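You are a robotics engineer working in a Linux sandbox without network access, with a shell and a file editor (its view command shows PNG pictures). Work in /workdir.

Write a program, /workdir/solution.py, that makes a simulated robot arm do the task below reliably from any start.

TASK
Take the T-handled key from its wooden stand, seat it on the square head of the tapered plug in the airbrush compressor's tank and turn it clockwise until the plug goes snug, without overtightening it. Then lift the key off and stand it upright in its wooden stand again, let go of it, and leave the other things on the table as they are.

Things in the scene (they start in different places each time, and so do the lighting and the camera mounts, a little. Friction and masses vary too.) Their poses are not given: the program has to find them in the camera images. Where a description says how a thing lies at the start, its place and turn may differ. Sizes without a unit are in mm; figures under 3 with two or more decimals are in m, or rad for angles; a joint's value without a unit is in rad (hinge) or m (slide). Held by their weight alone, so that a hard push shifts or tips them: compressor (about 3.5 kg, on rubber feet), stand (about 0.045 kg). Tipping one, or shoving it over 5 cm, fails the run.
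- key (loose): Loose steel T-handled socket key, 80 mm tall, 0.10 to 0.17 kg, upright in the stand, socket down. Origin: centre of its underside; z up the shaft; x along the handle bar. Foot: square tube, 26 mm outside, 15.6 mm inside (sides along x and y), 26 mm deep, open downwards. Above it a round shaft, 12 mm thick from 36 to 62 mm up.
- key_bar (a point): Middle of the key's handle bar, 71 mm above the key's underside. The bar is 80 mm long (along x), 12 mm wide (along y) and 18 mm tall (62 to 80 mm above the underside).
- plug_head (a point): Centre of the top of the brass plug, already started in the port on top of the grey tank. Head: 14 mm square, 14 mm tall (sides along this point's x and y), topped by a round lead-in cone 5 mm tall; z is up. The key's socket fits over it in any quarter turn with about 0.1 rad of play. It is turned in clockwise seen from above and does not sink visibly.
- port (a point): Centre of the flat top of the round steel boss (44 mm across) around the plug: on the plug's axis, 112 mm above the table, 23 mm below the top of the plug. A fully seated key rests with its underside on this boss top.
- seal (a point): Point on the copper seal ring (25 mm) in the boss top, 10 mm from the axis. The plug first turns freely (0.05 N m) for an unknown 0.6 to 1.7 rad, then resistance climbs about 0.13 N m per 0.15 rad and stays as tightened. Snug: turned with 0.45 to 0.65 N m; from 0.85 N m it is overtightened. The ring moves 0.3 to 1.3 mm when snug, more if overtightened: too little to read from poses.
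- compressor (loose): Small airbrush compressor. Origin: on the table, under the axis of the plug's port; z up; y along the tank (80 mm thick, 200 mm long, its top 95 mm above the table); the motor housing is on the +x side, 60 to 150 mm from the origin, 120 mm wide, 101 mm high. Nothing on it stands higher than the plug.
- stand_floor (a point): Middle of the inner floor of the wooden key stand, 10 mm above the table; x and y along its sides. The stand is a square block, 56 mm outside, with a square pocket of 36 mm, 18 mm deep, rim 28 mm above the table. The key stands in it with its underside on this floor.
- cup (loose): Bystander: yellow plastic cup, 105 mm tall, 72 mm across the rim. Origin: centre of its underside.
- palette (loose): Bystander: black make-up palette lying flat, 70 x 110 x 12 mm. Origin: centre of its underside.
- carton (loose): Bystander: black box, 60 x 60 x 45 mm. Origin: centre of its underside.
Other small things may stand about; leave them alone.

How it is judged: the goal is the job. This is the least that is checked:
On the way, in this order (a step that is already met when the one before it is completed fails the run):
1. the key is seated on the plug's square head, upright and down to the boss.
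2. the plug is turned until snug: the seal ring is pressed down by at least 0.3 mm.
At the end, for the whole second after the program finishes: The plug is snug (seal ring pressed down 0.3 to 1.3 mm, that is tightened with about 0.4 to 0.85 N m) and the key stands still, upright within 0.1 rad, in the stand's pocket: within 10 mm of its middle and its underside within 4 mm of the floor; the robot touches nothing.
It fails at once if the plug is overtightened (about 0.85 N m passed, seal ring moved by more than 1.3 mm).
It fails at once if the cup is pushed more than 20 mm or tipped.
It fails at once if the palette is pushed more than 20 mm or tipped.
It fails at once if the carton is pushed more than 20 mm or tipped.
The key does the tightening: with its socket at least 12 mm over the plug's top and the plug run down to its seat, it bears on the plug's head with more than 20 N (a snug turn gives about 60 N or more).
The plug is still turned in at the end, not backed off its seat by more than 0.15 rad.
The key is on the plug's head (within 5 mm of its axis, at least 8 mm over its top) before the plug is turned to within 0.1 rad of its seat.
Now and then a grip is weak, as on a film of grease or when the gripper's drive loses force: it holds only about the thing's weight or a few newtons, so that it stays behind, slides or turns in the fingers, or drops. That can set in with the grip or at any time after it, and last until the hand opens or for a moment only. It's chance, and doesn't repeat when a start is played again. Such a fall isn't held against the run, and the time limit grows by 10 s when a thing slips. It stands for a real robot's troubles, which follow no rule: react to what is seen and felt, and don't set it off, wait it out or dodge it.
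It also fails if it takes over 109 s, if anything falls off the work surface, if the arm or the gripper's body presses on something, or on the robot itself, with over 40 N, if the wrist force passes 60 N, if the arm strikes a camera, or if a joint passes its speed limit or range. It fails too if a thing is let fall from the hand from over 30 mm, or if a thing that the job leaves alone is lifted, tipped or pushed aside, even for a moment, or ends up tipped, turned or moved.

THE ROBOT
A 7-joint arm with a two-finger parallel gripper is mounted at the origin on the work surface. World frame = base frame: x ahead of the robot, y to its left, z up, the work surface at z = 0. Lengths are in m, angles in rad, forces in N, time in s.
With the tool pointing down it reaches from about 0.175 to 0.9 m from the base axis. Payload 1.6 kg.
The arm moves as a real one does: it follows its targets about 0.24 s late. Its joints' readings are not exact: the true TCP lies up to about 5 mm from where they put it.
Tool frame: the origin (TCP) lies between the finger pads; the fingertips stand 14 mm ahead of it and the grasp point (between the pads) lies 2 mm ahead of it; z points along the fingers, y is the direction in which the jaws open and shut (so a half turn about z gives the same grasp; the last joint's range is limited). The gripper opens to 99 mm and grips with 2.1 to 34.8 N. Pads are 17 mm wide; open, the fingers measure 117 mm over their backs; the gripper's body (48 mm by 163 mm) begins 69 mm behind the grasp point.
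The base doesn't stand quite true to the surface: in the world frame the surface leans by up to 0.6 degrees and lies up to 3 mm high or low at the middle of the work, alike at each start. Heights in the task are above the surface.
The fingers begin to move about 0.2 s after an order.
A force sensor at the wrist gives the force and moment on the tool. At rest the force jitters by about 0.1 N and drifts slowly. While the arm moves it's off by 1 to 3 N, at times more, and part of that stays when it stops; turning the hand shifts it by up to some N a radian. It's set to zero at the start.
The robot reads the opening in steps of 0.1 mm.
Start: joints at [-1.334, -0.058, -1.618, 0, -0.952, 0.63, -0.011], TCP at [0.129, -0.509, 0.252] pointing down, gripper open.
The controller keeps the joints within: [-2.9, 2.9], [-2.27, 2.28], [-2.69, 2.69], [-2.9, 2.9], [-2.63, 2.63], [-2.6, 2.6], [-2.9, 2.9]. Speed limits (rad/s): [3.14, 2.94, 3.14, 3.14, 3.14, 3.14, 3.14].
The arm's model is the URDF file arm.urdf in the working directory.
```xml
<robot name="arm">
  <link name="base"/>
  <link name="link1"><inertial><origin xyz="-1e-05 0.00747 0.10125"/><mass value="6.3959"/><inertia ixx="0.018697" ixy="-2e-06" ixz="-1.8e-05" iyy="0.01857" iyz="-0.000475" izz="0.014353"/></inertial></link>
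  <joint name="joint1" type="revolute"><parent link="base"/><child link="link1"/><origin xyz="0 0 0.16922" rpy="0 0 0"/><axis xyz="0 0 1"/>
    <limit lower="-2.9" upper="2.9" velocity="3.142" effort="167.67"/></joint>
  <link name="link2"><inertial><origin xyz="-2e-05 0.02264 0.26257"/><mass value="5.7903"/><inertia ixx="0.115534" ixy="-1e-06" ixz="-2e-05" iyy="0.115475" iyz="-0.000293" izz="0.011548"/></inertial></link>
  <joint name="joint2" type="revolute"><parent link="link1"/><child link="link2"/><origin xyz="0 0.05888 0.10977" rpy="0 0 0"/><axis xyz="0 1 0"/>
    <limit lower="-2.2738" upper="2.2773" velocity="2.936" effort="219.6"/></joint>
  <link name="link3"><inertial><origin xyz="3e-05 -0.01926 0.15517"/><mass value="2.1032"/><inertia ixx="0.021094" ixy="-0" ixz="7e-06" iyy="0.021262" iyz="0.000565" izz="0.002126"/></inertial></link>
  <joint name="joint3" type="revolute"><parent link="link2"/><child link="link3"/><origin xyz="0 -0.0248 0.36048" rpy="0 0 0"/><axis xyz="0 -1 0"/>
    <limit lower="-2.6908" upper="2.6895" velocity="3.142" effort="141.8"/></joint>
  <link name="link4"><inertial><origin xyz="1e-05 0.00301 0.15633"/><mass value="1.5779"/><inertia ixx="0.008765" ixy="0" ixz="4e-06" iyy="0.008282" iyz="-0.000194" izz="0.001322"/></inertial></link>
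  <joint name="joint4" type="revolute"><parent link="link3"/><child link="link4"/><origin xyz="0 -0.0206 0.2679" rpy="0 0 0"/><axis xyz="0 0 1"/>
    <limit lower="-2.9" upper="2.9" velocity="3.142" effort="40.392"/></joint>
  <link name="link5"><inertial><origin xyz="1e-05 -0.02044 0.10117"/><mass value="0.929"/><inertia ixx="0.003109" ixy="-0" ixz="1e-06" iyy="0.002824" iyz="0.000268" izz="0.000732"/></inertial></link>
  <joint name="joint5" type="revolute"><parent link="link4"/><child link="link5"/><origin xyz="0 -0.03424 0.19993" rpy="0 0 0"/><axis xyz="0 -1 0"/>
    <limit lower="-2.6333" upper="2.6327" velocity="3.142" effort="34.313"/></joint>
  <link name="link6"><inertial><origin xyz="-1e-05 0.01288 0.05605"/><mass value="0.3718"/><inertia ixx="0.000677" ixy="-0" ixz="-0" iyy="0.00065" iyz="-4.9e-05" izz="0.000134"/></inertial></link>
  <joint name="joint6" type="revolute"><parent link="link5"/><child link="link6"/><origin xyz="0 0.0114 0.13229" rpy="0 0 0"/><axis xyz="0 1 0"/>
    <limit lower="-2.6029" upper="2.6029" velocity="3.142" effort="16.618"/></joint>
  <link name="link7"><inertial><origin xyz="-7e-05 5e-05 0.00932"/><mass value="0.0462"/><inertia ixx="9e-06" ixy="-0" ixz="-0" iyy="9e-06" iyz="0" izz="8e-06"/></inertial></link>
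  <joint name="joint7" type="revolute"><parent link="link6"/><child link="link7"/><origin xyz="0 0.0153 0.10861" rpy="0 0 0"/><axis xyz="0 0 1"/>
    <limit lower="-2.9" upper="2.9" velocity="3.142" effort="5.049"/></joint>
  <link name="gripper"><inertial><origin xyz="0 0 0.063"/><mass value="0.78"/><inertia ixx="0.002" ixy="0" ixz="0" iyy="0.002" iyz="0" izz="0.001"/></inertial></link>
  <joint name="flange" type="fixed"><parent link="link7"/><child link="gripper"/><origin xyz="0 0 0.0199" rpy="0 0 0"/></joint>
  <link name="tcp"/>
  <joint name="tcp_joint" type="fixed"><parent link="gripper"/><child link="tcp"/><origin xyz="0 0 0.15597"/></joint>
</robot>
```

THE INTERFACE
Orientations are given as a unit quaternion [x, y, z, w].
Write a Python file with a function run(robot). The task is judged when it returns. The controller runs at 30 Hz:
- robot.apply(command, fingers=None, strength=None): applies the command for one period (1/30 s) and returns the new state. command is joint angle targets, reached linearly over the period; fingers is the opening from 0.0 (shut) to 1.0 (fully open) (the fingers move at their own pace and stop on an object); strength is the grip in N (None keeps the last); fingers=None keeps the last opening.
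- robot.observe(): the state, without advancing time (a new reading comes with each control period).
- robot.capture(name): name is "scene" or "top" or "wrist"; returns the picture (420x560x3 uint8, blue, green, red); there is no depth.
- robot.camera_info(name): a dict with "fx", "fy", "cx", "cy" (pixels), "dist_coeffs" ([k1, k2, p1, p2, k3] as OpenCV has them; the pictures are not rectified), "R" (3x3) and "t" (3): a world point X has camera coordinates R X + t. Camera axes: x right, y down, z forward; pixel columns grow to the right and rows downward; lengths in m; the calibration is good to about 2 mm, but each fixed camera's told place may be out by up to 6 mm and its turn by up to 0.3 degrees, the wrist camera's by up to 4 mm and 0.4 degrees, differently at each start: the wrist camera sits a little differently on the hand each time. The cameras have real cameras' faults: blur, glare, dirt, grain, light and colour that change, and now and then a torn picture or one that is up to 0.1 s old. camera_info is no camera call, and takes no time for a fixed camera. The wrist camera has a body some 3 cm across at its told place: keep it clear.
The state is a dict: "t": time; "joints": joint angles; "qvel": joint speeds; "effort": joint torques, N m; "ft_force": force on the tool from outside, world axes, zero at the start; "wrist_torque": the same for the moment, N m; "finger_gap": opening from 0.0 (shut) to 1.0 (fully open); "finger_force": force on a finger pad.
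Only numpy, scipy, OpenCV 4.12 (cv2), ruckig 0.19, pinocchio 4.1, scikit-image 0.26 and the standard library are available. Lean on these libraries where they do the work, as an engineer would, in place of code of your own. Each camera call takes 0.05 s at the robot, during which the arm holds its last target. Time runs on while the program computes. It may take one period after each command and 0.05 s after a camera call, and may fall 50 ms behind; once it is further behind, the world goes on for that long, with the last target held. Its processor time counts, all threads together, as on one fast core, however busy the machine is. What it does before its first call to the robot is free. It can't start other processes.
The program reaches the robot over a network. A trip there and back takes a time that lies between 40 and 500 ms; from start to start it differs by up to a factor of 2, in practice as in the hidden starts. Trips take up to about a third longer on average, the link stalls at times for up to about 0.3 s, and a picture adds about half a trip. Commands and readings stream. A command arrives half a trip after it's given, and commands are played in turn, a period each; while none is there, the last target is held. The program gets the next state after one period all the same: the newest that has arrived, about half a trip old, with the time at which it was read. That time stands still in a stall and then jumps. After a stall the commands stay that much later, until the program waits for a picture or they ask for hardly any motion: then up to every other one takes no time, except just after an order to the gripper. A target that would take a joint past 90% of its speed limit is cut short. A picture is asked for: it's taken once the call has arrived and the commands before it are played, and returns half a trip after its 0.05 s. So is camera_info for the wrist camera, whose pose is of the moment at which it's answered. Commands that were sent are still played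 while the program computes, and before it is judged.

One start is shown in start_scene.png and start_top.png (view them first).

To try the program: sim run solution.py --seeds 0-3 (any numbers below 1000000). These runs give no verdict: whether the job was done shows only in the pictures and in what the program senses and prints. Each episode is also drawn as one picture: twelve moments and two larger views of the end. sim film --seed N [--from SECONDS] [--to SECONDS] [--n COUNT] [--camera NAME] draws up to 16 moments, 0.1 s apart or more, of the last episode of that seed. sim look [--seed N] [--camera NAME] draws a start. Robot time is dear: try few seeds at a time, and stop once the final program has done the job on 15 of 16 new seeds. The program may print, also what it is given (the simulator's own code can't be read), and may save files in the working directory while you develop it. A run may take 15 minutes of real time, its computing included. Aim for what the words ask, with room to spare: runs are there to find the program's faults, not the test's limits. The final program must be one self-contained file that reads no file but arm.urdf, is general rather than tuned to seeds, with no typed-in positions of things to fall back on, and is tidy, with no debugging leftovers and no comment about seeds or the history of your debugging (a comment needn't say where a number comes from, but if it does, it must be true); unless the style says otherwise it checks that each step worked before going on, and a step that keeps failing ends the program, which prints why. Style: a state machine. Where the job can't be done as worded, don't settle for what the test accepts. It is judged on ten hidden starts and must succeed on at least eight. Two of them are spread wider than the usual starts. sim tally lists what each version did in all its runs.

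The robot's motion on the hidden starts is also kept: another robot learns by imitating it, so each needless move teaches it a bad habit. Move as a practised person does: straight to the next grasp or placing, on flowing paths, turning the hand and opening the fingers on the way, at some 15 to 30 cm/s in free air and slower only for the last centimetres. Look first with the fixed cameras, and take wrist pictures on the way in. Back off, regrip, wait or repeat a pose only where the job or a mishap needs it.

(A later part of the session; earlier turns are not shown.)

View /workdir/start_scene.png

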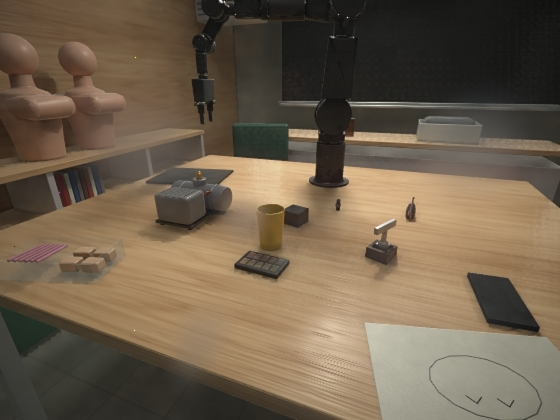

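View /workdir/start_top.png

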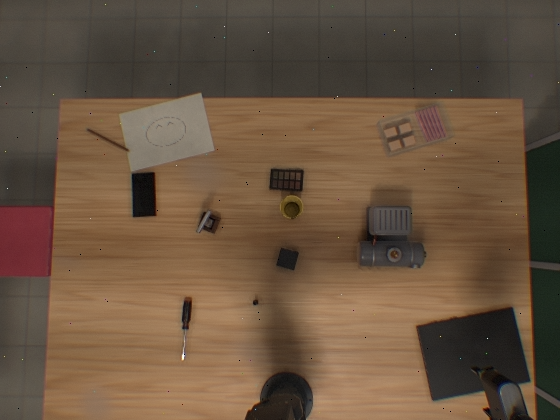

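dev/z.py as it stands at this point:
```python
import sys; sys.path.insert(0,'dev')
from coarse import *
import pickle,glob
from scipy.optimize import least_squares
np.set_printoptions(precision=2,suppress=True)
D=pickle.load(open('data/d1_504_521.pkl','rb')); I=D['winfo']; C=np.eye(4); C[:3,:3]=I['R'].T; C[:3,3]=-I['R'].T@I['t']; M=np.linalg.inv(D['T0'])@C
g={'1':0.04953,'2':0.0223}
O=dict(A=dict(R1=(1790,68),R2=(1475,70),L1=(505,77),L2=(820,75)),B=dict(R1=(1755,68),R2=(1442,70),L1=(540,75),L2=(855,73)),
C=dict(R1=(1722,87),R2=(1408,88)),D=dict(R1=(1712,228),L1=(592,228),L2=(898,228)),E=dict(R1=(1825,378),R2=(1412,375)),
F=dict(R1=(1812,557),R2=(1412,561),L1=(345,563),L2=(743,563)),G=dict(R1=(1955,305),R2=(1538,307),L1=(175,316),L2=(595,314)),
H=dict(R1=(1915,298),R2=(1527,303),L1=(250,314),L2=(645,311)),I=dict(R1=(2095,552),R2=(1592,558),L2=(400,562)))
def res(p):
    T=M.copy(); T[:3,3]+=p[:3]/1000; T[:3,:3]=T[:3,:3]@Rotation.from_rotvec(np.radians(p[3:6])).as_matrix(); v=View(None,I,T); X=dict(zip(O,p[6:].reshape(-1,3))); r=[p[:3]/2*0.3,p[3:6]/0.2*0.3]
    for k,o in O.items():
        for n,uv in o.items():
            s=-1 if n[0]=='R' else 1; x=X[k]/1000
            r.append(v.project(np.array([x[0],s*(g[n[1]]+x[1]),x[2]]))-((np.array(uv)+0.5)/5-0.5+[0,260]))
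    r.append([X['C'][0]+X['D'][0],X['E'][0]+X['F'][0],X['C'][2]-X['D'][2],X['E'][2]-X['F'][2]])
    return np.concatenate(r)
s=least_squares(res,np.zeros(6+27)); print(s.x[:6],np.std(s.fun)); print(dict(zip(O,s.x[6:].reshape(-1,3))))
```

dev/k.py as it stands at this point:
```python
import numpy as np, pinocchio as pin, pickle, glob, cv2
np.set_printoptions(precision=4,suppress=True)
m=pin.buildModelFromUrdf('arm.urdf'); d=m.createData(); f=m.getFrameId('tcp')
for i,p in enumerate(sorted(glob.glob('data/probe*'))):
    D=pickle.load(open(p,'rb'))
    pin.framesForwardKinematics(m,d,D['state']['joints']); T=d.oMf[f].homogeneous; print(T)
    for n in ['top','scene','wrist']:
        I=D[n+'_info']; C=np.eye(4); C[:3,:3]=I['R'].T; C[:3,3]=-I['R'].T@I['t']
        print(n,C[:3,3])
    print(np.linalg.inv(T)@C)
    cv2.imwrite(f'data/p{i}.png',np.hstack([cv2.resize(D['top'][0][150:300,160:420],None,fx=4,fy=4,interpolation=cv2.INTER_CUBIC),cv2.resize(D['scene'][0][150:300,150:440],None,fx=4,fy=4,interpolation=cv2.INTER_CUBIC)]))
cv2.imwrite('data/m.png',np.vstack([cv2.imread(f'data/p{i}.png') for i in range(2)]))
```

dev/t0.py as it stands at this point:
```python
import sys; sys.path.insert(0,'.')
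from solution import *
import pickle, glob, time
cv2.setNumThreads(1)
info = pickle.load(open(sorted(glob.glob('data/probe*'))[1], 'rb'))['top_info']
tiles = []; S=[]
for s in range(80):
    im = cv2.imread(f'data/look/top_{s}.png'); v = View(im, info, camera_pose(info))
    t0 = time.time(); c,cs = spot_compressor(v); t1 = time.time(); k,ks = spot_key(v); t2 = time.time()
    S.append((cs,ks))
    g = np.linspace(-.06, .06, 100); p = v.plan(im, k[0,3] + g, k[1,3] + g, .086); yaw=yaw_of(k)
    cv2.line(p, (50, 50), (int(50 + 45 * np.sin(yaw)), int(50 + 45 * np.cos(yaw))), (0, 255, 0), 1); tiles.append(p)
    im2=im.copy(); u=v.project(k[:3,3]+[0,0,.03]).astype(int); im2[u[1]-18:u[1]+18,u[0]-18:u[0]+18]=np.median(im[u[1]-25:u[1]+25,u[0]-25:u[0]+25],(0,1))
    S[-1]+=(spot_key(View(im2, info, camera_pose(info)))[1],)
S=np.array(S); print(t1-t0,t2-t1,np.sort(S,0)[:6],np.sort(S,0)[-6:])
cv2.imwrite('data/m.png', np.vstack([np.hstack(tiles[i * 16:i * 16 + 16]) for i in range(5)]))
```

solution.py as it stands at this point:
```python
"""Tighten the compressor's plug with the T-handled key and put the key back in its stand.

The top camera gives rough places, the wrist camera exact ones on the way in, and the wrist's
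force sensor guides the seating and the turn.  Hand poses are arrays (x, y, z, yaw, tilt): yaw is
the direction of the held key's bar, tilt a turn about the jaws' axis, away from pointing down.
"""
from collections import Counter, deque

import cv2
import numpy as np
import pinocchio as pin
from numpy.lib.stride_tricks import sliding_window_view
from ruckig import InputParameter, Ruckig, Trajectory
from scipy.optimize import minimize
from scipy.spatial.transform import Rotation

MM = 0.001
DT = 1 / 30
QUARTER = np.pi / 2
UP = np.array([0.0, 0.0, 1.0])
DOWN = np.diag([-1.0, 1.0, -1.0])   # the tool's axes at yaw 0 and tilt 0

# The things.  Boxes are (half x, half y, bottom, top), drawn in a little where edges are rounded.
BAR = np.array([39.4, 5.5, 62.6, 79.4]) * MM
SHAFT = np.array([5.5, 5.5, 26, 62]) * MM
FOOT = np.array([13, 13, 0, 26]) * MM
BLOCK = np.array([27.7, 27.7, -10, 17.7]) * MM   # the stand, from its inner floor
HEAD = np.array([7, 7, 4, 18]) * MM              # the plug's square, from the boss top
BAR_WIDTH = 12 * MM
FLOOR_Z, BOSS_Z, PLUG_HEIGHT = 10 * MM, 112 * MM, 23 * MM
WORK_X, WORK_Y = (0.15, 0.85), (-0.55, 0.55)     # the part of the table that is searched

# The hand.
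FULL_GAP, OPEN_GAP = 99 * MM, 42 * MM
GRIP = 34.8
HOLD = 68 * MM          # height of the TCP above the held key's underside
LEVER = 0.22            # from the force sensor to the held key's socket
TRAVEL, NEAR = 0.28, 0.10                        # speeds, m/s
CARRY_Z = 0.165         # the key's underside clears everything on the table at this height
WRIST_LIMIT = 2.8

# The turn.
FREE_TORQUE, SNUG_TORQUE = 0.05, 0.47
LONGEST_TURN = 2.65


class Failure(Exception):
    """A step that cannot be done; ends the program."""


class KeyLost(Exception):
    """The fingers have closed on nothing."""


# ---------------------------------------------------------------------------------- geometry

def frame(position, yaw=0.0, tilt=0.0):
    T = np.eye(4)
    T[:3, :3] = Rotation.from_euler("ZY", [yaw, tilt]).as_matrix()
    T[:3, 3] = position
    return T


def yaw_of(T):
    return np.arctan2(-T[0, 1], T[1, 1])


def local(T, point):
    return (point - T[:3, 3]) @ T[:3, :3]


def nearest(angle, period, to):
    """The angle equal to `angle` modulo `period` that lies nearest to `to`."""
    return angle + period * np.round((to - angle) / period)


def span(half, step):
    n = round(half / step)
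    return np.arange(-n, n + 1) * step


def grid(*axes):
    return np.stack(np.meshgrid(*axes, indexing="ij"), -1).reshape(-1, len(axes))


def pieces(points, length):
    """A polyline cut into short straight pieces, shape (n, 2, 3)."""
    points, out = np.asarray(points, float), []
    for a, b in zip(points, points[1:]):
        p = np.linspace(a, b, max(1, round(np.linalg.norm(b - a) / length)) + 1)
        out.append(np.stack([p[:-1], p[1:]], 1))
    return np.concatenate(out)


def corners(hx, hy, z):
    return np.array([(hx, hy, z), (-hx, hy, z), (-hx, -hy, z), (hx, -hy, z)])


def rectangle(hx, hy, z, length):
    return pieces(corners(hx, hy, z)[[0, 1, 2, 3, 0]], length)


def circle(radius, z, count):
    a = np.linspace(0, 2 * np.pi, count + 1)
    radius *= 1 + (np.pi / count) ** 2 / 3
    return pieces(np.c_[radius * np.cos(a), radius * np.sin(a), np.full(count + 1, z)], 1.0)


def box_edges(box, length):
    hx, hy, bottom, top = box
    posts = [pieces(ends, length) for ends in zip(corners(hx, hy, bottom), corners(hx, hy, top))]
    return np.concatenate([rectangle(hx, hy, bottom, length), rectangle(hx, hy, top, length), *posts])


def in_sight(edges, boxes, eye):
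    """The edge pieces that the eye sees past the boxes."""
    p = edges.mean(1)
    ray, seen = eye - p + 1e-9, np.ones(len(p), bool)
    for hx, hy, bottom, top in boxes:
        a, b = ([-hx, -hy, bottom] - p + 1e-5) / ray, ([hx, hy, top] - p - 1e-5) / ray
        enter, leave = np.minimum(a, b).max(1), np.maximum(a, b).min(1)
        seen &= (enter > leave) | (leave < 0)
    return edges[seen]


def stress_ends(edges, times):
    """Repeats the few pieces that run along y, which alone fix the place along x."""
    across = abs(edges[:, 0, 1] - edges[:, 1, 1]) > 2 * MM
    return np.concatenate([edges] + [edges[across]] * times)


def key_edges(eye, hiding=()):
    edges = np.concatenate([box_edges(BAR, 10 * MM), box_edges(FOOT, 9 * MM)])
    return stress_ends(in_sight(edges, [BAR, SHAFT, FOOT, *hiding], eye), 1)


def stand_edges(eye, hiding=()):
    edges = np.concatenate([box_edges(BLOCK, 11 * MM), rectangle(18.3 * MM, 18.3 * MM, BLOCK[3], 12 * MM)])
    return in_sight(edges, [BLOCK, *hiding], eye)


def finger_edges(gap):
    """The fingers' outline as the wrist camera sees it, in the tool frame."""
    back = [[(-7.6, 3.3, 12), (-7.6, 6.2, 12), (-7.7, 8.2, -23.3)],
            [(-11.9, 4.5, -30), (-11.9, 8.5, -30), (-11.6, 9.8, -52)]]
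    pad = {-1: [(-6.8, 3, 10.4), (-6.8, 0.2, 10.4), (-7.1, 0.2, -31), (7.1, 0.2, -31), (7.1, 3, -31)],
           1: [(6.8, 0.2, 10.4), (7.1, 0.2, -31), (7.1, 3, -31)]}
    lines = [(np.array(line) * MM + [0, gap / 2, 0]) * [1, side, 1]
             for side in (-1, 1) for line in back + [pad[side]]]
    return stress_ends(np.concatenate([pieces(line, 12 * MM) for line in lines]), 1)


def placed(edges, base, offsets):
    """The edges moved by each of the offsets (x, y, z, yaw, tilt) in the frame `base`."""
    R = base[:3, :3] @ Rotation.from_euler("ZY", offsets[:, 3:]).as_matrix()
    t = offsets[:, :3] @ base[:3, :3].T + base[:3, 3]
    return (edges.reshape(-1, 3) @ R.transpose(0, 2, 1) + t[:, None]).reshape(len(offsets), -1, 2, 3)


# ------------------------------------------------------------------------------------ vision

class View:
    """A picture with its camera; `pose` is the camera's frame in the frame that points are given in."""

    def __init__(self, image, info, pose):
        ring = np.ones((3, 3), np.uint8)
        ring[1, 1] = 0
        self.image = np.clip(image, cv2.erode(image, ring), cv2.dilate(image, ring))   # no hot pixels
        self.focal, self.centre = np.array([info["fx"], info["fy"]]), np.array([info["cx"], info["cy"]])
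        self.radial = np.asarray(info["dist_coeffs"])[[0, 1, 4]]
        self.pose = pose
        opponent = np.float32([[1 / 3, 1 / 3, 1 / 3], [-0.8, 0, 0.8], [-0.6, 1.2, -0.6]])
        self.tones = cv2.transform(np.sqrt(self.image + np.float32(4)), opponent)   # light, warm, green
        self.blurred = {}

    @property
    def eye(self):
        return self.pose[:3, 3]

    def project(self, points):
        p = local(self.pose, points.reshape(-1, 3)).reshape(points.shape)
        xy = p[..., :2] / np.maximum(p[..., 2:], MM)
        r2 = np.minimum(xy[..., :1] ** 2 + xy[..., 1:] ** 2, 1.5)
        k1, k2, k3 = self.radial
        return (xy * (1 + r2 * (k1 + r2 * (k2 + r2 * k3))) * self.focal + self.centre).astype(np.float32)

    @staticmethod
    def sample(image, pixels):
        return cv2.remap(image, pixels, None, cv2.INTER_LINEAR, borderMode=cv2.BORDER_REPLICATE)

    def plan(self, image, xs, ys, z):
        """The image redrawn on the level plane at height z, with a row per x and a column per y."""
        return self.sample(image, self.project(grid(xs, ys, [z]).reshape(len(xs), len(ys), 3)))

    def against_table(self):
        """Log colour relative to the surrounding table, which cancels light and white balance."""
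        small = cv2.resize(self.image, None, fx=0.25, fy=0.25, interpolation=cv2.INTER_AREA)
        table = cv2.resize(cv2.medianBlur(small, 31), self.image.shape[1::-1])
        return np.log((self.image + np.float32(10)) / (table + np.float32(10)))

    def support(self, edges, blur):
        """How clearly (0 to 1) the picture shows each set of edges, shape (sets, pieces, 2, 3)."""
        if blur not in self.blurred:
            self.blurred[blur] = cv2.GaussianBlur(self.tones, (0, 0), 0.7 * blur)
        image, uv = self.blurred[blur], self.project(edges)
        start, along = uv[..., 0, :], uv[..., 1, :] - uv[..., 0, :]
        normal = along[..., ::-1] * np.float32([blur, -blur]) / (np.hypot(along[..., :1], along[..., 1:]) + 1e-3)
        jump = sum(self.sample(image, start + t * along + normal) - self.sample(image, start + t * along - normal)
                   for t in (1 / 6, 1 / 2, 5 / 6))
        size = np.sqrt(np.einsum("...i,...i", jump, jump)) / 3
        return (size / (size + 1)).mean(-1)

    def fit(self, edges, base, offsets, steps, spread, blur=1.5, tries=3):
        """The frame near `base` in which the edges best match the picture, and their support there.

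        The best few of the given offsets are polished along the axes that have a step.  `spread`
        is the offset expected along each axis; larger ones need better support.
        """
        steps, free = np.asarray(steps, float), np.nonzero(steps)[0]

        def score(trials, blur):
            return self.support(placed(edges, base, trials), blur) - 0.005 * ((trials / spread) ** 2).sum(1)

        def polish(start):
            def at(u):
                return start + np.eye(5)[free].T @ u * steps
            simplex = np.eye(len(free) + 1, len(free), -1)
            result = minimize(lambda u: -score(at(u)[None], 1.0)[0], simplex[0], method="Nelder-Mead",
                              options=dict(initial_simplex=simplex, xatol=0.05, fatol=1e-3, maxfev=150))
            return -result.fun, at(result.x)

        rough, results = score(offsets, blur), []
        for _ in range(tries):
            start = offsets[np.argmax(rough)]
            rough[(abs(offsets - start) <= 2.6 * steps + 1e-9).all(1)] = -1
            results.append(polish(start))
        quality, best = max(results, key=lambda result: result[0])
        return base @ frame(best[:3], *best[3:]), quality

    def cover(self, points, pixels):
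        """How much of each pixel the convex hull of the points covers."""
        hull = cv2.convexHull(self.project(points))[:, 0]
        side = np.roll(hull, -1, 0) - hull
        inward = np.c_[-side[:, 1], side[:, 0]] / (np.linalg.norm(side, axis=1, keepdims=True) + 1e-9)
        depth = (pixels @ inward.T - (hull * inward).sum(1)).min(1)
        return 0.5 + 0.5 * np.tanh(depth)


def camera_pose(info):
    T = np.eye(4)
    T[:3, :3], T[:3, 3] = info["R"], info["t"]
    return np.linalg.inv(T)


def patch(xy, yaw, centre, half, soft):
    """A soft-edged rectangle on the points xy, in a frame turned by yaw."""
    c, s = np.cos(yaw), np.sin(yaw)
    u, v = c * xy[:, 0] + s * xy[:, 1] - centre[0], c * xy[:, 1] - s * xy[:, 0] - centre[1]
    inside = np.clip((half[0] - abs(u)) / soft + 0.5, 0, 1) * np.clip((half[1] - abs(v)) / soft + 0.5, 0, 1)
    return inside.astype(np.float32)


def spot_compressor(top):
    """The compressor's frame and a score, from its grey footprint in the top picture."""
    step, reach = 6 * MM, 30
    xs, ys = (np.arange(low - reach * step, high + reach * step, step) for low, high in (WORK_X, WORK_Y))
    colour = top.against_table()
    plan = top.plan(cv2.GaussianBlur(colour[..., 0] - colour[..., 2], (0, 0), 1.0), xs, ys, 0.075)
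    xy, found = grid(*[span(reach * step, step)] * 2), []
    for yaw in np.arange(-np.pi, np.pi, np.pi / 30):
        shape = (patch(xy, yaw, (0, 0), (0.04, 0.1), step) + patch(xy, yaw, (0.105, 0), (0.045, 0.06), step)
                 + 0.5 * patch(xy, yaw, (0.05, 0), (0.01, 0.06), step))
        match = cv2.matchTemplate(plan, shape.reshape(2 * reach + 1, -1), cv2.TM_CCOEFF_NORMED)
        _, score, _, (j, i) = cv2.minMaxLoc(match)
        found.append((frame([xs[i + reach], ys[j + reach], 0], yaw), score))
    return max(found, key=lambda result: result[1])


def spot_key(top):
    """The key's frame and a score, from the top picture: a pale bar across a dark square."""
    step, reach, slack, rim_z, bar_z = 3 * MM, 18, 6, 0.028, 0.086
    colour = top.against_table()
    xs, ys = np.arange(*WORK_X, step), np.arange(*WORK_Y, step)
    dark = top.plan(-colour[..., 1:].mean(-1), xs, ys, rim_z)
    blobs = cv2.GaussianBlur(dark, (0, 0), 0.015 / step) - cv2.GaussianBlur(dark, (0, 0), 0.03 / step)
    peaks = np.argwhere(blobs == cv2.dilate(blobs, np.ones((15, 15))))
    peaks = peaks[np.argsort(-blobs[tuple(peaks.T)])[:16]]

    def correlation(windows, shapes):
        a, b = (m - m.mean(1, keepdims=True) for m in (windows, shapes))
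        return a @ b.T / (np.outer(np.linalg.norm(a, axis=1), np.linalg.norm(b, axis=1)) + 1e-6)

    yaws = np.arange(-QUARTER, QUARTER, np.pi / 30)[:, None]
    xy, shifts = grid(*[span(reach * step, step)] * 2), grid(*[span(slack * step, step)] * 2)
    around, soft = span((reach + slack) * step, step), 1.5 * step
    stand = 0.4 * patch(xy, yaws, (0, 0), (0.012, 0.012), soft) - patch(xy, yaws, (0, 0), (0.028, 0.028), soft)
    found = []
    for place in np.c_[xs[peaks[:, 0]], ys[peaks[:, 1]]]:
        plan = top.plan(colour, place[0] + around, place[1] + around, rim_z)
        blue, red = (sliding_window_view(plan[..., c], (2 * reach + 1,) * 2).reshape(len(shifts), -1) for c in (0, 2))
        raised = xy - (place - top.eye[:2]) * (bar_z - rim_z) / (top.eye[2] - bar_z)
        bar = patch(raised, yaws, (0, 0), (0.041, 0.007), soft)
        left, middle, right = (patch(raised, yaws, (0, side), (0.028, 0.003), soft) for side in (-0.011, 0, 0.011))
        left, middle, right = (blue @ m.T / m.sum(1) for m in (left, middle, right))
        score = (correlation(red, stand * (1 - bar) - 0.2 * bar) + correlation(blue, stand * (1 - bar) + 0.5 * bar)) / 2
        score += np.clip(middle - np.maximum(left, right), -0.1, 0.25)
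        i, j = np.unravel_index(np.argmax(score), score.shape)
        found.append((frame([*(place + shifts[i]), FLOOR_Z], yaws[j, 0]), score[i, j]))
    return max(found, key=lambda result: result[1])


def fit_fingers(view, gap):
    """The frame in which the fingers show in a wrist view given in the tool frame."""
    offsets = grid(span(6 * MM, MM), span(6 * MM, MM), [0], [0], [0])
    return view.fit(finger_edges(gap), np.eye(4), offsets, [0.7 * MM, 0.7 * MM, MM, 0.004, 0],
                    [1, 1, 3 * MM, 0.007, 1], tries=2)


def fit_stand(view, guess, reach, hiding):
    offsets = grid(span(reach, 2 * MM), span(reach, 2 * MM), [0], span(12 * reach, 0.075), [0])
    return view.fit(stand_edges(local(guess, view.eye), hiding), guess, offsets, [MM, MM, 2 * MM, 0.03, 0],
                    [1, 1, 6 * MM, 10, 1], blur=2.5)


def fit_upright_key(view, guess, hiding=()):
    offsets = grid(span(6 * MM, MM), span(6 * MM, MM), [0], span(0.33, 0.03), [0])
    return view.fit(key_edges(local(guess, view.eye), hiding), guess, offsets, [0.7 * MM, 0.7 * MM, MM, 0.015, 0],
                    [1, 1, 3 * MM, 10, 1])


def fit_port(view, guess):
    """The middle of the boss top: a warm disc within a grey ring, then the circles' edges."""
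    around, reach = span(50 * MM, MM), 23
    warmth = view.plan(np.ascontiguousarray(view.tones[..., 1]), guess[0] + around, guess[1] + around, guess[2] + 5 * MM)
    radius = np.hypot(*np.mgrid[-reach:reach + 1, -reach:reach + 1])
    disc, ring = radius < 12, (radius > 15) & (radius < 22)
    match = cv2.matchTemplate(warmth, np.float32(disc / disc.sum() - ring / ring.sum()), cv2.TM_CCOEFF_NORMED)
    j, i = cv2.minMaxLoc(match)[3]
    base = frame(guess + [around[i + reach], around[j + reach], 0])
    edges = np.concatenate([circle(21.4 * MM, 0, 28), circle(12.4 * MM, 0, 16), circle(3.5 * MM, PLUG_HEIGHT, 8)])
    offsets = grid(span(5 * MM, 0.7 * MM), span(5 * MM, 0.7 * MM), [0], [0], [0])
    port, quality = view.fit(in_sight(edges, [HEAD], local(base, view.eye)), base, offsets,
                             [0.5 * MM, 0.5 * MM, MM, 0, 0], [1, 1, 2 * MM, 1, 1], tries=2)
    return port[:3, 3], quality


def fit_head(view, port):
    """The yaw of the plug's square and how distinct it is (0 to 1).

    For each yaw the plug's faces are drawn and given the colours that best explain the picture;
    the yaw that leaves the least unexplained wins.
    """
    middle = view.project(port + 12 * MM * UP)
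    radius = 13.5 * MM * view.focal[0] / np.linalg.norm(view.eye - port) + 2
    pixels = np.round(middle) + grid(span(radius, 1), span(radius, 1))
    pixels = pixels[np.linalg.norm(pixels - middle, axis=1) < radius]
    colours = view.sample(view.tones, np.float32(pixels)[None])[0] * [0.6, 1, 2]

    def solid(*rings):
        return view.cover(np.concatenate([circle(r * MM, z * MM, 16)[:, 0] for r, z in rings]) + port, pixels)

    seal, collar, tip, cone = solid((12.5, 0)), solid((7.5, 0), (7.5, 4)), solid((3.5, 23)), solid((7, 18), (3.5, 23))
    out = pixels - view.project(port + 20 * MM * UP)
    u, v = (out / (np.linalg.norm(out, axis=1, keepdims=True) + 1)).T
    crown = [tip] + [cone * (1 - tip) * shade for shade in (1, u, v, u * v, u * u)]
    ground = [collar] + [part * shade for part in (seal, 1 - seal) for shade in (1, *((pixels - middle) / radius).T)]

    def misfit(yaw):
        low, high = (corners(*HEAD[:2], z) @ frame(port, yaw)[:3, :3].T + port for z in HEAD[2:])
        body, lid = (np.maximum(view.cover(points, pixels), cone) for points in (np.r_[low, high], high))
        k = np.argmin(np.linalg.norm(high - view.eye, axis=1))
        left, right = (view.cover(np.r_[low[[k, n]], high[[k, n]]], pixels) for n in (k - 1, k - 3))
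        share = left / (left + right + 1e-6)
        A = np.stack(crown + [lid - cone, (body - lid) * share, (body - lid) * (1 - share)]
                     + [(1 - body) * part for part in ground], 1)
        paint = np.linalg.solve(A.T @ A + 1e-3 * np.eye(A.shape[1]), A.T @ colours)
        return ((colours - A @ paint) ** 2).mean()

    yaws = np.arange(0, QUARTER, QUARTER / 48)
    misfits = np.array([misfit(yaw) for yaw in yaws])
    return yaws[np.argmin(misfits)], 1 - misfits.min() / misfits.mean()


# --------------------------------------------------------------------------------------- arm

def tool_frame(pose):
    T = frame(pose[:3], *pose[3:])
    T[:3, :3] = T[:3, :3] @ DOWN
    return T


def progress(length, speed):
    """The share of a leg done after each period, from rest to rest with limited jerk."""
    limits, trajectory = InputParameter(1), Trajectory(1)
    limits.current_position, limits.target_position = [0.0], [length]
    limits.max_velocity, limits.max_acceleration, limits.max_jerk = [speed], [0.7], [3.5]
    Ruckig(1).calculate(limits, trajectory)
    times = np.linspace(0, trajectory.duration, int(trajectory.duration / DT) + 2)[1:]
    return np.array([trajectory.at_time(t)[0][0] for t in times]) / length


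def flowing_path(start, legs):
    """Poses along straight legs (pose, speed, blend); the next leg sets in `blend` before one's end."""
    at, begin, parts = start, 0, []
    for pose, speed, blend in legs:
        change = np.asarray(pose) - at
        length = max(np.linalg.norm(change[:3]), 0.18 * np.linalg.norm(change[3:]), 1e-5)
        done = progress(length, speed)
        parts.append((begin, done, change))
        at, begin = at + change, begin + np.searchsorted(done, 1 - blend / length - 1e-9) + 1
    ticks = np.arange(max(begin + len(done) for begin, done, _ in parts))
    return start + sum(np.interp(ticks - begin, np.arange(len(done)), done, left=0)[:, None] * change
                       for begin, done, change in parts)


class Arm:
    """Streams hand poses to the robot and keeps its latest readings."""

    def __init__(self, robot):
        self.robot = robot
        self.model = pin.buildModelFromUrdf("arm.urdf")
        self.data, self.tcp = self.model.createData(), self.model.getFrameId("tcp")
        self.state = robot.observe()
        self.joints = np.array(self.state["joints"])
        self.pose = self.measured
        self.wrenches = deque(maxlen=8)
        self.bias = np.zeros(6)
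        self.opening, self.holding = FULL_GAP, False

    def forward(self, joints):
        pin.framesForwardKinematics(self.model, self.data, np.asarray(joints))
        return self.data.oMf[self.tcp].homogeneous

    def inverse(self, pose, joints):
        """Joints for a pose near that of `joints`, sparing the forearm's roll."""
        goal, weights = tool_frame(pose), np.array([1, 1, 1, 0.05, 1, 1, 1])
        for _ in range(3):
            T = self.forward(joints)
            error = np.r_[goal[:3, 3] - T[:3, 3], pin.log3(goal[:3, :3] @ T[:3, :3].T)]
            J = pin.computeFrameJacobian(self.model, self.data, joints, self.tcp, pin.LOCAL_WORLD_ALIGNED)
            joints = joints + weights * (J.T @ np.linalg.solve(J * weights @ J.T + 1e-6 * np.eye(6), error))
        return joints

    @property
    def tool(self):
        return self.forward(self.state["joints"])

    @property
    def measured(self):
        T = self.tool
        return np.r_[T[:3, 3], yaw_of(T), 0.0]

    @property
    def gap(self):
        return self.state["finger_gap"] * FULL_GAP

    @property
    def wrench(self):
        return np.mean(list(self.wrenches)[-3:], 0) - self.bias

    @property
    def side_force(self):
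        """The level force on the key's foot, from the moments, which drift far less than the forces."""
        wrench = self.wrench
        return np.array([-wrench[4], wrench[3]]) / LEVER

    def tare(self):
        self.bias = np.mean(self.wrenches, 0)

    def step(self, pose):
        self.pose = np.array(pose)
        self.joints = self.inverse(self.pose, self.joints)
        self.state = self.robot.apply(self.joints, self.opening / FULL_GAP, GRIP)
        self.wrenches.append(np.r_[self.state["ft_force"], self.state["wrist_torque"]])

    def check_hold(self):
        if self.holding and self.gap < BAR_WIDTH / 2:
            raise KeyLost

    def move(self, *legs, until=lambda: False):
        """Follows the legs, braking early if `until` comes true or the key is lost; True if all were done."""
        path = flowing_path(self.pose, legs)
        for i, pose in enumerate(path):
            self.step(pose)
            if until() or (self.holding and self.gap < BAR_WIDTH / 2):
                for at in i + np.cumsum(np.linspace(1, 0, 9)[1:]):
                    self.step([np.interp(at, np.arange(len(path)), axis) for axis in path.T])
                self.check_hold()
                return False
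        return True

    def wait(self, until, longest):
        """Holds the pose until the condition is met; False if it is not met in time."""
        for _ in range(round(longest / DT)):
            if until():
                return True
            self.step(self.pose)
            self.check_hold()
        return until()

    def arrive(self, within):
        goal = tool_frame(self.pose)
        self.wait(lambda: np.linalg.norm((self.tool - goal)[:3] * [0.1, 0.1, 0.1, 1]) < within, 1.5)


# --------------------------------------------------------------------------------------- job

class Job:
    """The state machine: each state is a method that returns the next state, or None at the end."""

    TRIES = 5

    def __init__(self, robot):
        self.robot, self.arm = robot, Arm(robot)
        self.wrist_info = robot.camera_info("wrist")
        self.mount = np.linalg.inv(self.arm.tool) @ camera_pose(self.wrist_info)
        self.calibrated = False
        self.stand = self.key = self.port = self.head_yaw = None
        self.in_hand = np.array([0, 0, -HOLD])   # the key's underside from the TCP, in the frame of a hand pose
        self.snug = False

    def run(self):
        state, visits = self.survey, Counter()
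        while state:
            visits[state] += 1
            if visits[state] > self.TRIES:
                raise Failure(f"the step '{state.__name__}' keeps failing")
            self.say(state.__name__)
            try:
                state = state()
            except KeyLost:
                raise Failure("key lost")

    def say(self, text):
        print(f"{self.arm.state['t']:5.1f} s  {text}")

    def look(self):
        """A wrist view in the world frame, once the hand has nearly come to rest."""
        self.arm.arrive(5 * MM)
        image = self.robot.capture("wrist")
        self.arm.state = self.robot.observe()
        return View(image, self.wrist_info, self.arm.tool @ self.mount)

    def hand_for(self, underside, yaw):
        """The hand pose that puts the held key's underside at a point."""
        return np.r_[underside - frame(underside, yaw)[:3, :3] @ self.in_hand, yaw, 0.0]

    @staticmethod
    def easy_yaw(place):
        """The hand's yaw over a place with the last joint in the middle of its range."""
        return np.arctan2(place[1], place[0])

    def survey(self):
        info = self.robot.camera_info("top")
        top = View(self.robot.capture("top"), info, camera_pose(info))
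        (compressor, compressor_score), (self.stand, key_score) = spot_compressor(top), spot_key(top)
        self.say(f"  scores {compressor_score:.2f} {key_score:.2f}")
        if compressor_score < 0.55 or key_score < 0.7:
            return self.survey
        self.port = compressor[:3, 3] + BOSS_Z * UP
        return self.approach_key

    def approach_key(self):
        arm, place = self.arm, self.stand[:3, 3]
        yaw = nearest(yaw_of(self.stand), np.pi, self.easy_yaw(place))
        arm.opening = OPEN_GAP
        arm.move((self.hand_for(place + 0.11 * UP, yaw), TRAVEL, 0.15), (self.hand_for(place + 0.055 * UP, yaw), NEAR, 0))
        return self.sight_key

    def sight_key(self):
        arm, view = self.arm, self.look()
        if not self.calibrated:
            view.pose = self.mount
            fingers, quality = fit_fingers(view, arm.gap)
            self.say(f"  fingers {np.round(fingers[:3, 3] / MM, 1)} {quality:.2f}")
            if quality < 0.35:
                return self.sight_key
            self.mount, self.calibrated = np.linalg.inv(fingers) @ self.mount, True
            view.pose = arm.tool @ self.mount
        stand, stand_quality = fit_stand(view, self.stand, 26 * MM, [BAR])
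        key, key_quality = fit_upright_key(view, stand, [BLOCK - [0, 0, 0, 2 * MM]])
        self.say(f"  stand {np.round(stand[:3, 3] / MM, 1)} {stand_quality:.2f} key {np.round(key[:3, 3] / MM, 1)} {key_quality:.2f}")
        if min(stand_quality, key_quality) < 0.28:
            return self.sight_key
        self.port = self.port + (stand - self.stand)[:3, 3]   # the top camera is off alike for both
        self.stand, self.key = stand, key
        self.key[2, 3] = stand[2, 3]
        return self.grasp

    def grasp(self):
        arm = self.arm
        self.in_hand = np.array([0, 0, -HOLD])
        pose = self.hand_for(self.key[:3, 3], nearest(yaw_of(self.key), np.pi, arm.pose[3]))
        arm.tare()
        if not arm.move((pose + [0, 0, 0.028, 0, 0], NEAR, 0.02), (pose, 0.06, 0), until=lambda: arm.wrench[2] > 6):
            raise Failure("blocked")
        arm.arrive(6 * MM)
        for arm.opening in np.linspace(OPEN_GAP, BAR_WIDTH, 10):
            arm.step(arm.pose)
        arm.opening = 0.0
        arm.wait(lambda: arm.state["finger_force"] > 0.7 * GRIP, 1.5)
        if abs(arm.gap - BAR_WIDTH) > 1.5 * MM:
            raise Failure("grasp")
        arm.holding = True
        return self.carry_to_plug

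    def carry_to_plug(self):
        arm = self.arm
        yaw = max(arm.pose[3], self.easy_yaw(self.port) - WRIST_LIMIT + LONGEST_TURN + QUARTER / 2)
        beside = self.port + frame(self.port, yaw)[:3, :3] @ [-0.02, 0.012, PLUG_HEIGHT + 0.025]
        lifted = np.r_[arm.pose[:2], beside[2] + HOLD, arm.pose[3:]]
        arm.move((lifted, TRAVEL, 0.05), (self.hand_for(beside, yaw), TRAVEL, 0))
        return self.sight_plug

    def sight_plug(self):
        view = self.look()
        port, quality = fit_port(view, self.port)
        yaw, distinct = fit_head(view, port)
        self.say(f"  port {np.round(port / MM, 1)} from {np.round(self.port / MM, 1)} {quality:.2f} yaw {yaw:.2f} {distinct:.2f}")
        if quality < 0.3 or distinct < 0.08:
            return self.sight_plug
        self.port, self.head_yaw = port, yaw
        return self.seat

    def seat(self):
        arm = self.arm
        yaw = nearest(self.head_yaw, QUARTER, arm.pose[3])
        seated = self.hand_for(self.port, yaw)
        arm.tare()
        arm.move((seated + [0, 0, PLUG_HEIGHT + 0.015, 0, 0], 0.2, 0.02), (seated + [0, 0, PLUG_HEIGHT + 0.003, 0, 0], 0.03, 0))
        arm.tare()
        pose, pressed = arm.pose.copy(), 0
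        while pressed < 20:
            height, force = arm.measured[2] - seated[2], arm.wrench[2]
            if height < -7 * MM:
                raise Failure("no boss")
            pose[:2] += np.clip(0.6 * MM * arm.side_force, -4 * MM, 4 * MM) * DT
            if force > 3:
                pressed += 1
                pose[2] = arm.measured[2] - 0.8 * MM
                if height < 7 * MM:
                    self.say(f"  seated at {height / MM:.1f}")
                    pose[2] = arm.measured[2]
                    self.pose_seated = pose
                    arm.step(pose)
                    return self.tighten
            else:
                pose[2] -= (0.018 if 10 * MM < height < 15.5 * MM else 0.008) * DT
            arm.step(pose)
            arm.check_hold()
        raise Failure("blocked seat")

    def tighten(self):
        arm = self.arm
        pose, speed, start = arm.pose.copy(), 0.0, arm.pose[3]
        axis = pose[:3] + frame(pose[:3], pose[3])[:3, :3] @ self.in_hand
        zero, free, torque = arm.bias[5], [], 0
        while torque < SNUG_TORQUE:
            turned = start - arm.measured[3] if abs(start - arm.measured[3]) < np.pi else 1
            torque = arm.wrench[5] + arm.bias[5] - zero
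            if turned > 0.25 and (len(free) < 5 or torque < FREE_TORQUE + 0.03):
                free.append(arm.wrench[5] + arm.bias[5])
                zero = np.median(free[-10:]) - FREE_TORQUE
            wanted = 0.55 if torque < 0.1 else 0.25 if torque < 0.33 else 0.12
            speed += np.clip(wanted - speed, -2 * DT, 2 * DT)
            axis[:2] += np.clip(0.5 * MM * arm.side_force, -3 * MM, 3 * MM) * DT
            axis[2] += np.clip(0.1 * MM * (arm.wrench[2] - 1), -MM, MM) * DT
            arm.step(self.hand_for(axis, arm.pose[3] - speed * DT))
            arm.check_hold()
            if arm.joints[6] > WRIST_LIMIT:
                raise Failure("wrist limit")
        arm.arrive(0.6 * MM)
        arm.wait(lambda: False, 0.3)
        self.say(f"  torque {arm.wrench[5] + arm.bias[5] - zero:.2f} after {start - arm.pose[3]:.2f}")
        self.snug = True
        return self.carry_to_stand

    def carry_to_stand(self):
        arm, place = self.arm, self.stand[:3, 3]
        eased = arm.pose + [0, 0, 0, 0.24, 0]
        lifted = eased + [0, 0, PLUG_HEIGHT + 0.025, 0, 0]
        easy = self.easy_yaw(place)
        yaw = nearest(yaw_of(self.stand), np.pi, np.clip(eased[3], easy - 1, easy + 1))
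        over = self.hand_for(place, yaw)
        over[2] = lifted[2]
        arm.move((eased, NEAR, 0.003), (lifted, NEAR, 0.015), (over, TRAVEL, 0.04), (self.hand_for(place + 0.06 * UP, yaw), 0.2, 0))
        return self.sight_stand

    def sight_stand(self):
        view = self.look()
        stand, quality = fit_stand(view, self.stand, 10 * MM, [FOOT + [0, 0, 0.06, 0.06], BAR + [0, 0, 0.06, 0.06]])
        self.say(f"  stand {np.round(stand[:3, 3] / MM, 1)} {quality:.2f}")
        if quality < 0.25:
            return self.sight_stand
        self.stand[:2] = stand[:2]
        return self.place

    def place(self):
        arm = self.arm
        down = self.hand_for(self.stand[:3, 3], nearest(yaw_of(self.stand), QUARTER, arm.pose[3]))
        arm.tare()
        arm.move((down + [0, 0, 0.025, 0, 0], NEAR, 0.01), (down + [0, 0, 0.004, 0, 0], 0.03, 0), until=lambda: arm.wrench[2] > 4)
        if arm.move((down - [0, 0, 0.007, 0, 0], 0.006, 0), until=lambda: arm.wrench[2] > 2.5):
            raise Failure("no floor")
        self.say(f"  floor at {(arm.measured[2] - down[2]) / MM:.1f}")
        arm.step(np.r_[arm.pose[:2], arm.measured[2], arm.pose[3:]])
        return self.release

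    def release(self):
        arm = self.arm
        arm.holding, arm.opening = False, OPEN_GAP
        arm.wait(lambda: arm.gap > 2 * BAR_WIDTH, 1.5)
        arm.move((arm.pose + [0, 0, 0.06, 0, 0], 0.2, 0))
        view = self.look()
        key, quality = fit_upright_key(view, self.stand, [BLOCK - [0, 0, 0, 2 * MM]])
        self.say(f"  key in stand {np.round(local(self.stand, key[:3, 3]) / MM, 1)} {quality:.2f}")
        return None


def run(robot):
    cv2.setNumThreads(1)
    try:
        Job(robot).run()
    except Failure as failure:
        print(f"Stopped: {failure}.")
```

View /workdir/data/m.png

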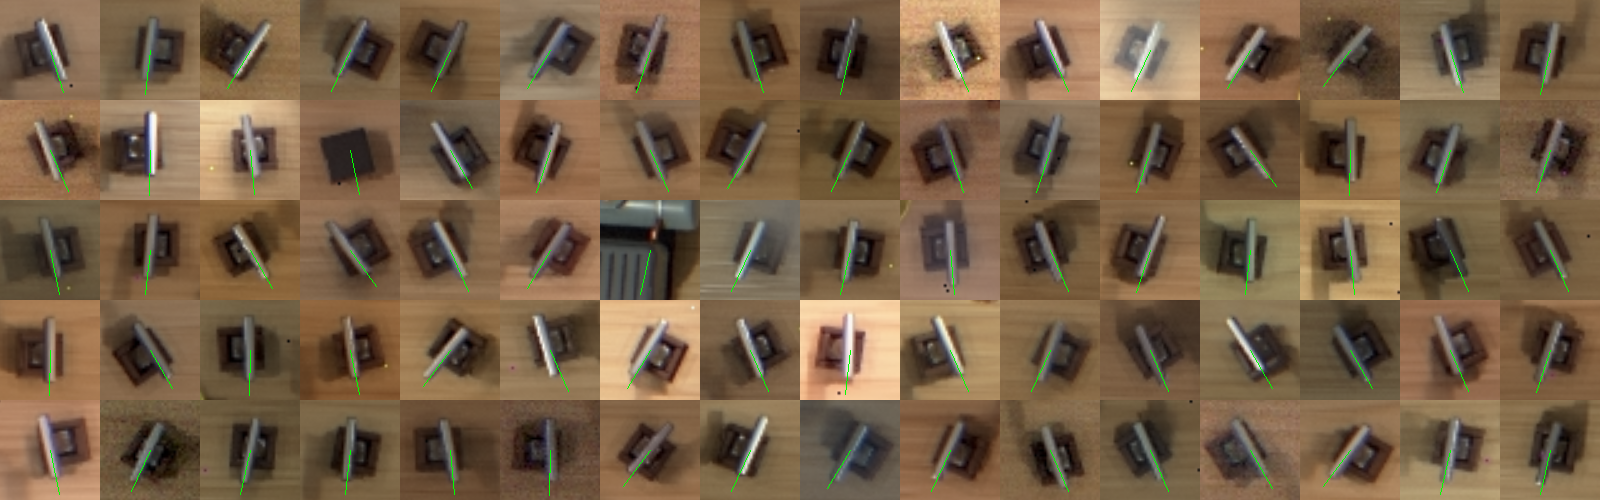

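```bash
cd /workdir; python3 - <<'E'
s=open('solution.py').read()
s=s.replace("""    colour = top.against_table()
    xs, ys = np.arange(*WORK_X, step), np.arange(*WORK_Y, step)
    dark = top.plan(-colour[..., 1:].mean(-1), xs, ys, rim_z)
    blobs = cv2.GaussianBlur(dark, (0, 0), 0.015 / step) - cv2.GaussianBlur(dark, (0, 0), 0.03 / step)
    peaks = np.argwhere(blobs == cv2.dilate(blobs, np.ones((15, 15))))
    peaks = peaks[np.argsort(-blobs[tuple(peaks.T)])[:16]]
""","""    colour = np.minimum(top.against_table(), 0.5)
    xs, ys = np.arange(*WORK_X, step), np.arange(*WORK_Y, step)
    dark = top.plan(np.minimum(abs(colour[..., 1:]).mean(-1), 0.6), xs, ys, rim_z)
    blobs = cv2.GaussianBlur(dark, (0, 0), 0.015 / step) - cv2.GaussianBlur(dark, (0, 0), 0.03 / step)
    peaks = np.argwhere(blobs == cv2.dilate(blobs, np.ones((11, 11))))
    peaks = peaks[np.argsort(-blobs[tuple(peaks.T)])[:32]]
""").replace("3 * MM, 18, 6, 0.028, 0.086","3 * MM, 18, 7, 0.028, 0.086")
open('solution.py','w').write(s)
E
python3 dev/t0.py
```

View /workdir/data/m.png

```text
0.03597402572631836 0.12943387031555176 [[0.7573539  0.67094886 0.60690165]
 [0.75735438 0.76408803 0.61243558]
 [0.76750779 0.84779727 0.6148681 ]
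 [0.76960766 0.86508089 0.61716413]
 [0.77396816 0.86515117 0.62738609]
 [0.79014766 0.89166379 0.62963772]] [[0.9214921  1.11508119 0.72495341]
 [0.92532611 1.12077284 0.72670805]
 [0.92673057 1.12431371 0.72768342]
 [0.92847174 1.12786305 0.73503077]
 [0.93260795 1.12896013 0.74170077]
 [0.93359721 1.12962985 0.74495387]]
```

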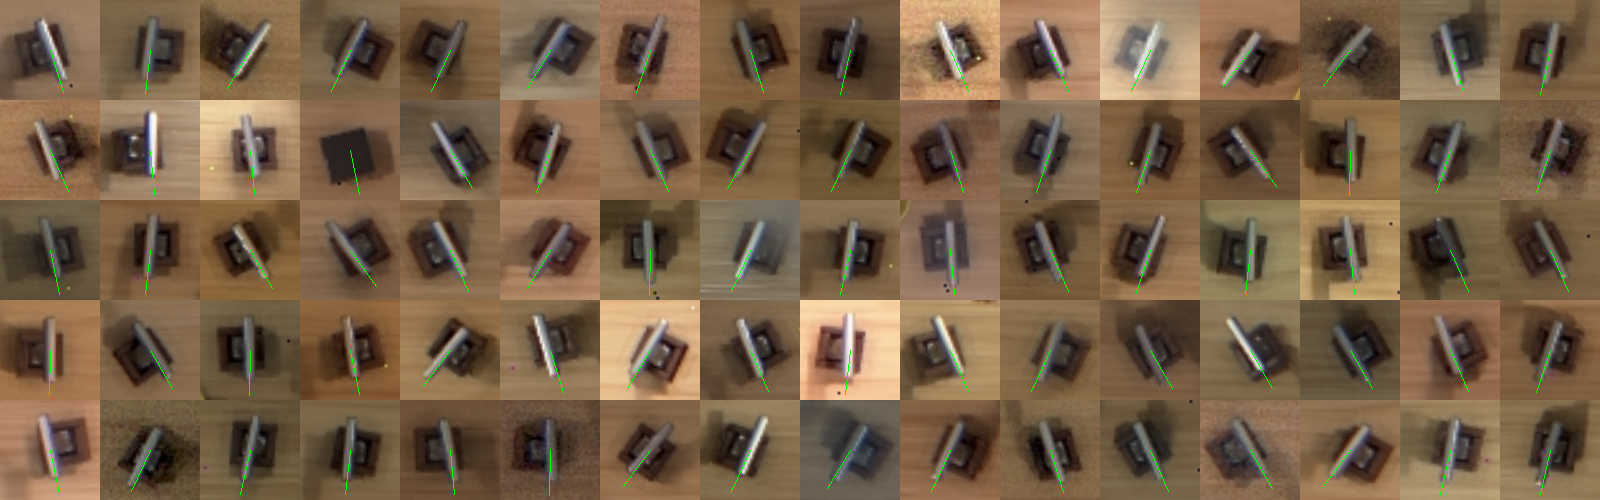

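```bash
cd /workdir; cat > dev/z.py <<'E'
import sys; sys.path.insert(0,'.')
src=open('solution.py').read().replace("        found.append((frame([*(place + shifts[i])","        print(place, shifts[i], score[i,j], (middle - np.maximum(left, right))[i,j]) if score[i,j]>0.5 else 0\n        found.append((frame([*(place + shifts[i])")
exec(src)
import pickle, glob, time
info = pickle.load(open(sorted(glob.glob('data/probe*'))[1], 'rb'))['top_info']
t=[]
for s in (19,46):
  im = cv2.imread(f'data/look/top_{s}.png'); v = View(im, info, camera_pose(info)); spot_key(v); print()
t=[cv2.resize(cv2.imread('data/look/top_19.png')[205:275,330:400],None,fx=8,fy=8,interpolation=0),cv2.resize(cv2.imread('data/look/top_46.png')[175:245,165:235],None,fx=8,fy=8,interpolation=0)]
cv2.imwrite('data/m.png',np.hstack(t))
E
python3 dev/z.py
```

View /workdir/data/m.png

```text
[0.411 0.026] [-0.003  0.   ] 0.67094886 -0.0070164204
[0.285 0.326] [-0.006  0.012] 0.6527213 -0.018732298
[ 0.594 -0.022] [0. 0.] 0.5134711 0.04573691
[ 0.501 -0.238] [-0.006 -0.006] 0.6420084 0.11435786
[0.708 0.038] [0.    0.003] 0.54375154 0.13116169
[0.606 0.485] [ 0.012 -0.009] 0.516804 0.0081652105
[0.609 0.455] [0.009 0.021] 0.5081769 0.00314039
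[ 0.705 -0.028] [ 0.009 -0.003] 0.55923957 0.32672977
[0.315 0.11 ] [-0.018  0.   ] 0.50620914 0.015368462

[ 0.564 -0.019] [ 0.021 -0.021] 0.637761 0.21856803
[0.324 0.302] [-0.012  0.012] 0.6140389 -0.041403815
[0.597 0.257] [0.003 0.009] 1.0167621 0.3633278
[0.741 0.008] [0.015 0.003] 0.5545469 0.17954999
[ 0.453 -0.031] [-0.003 -0.003] 0.6231665 -0.0050345063
[0.732 0.476] [-0.009  0.006] 0.5013703 0.025071735
[0.63 0.47] [0.009 0.006] 0.53866214 0.01454556
```

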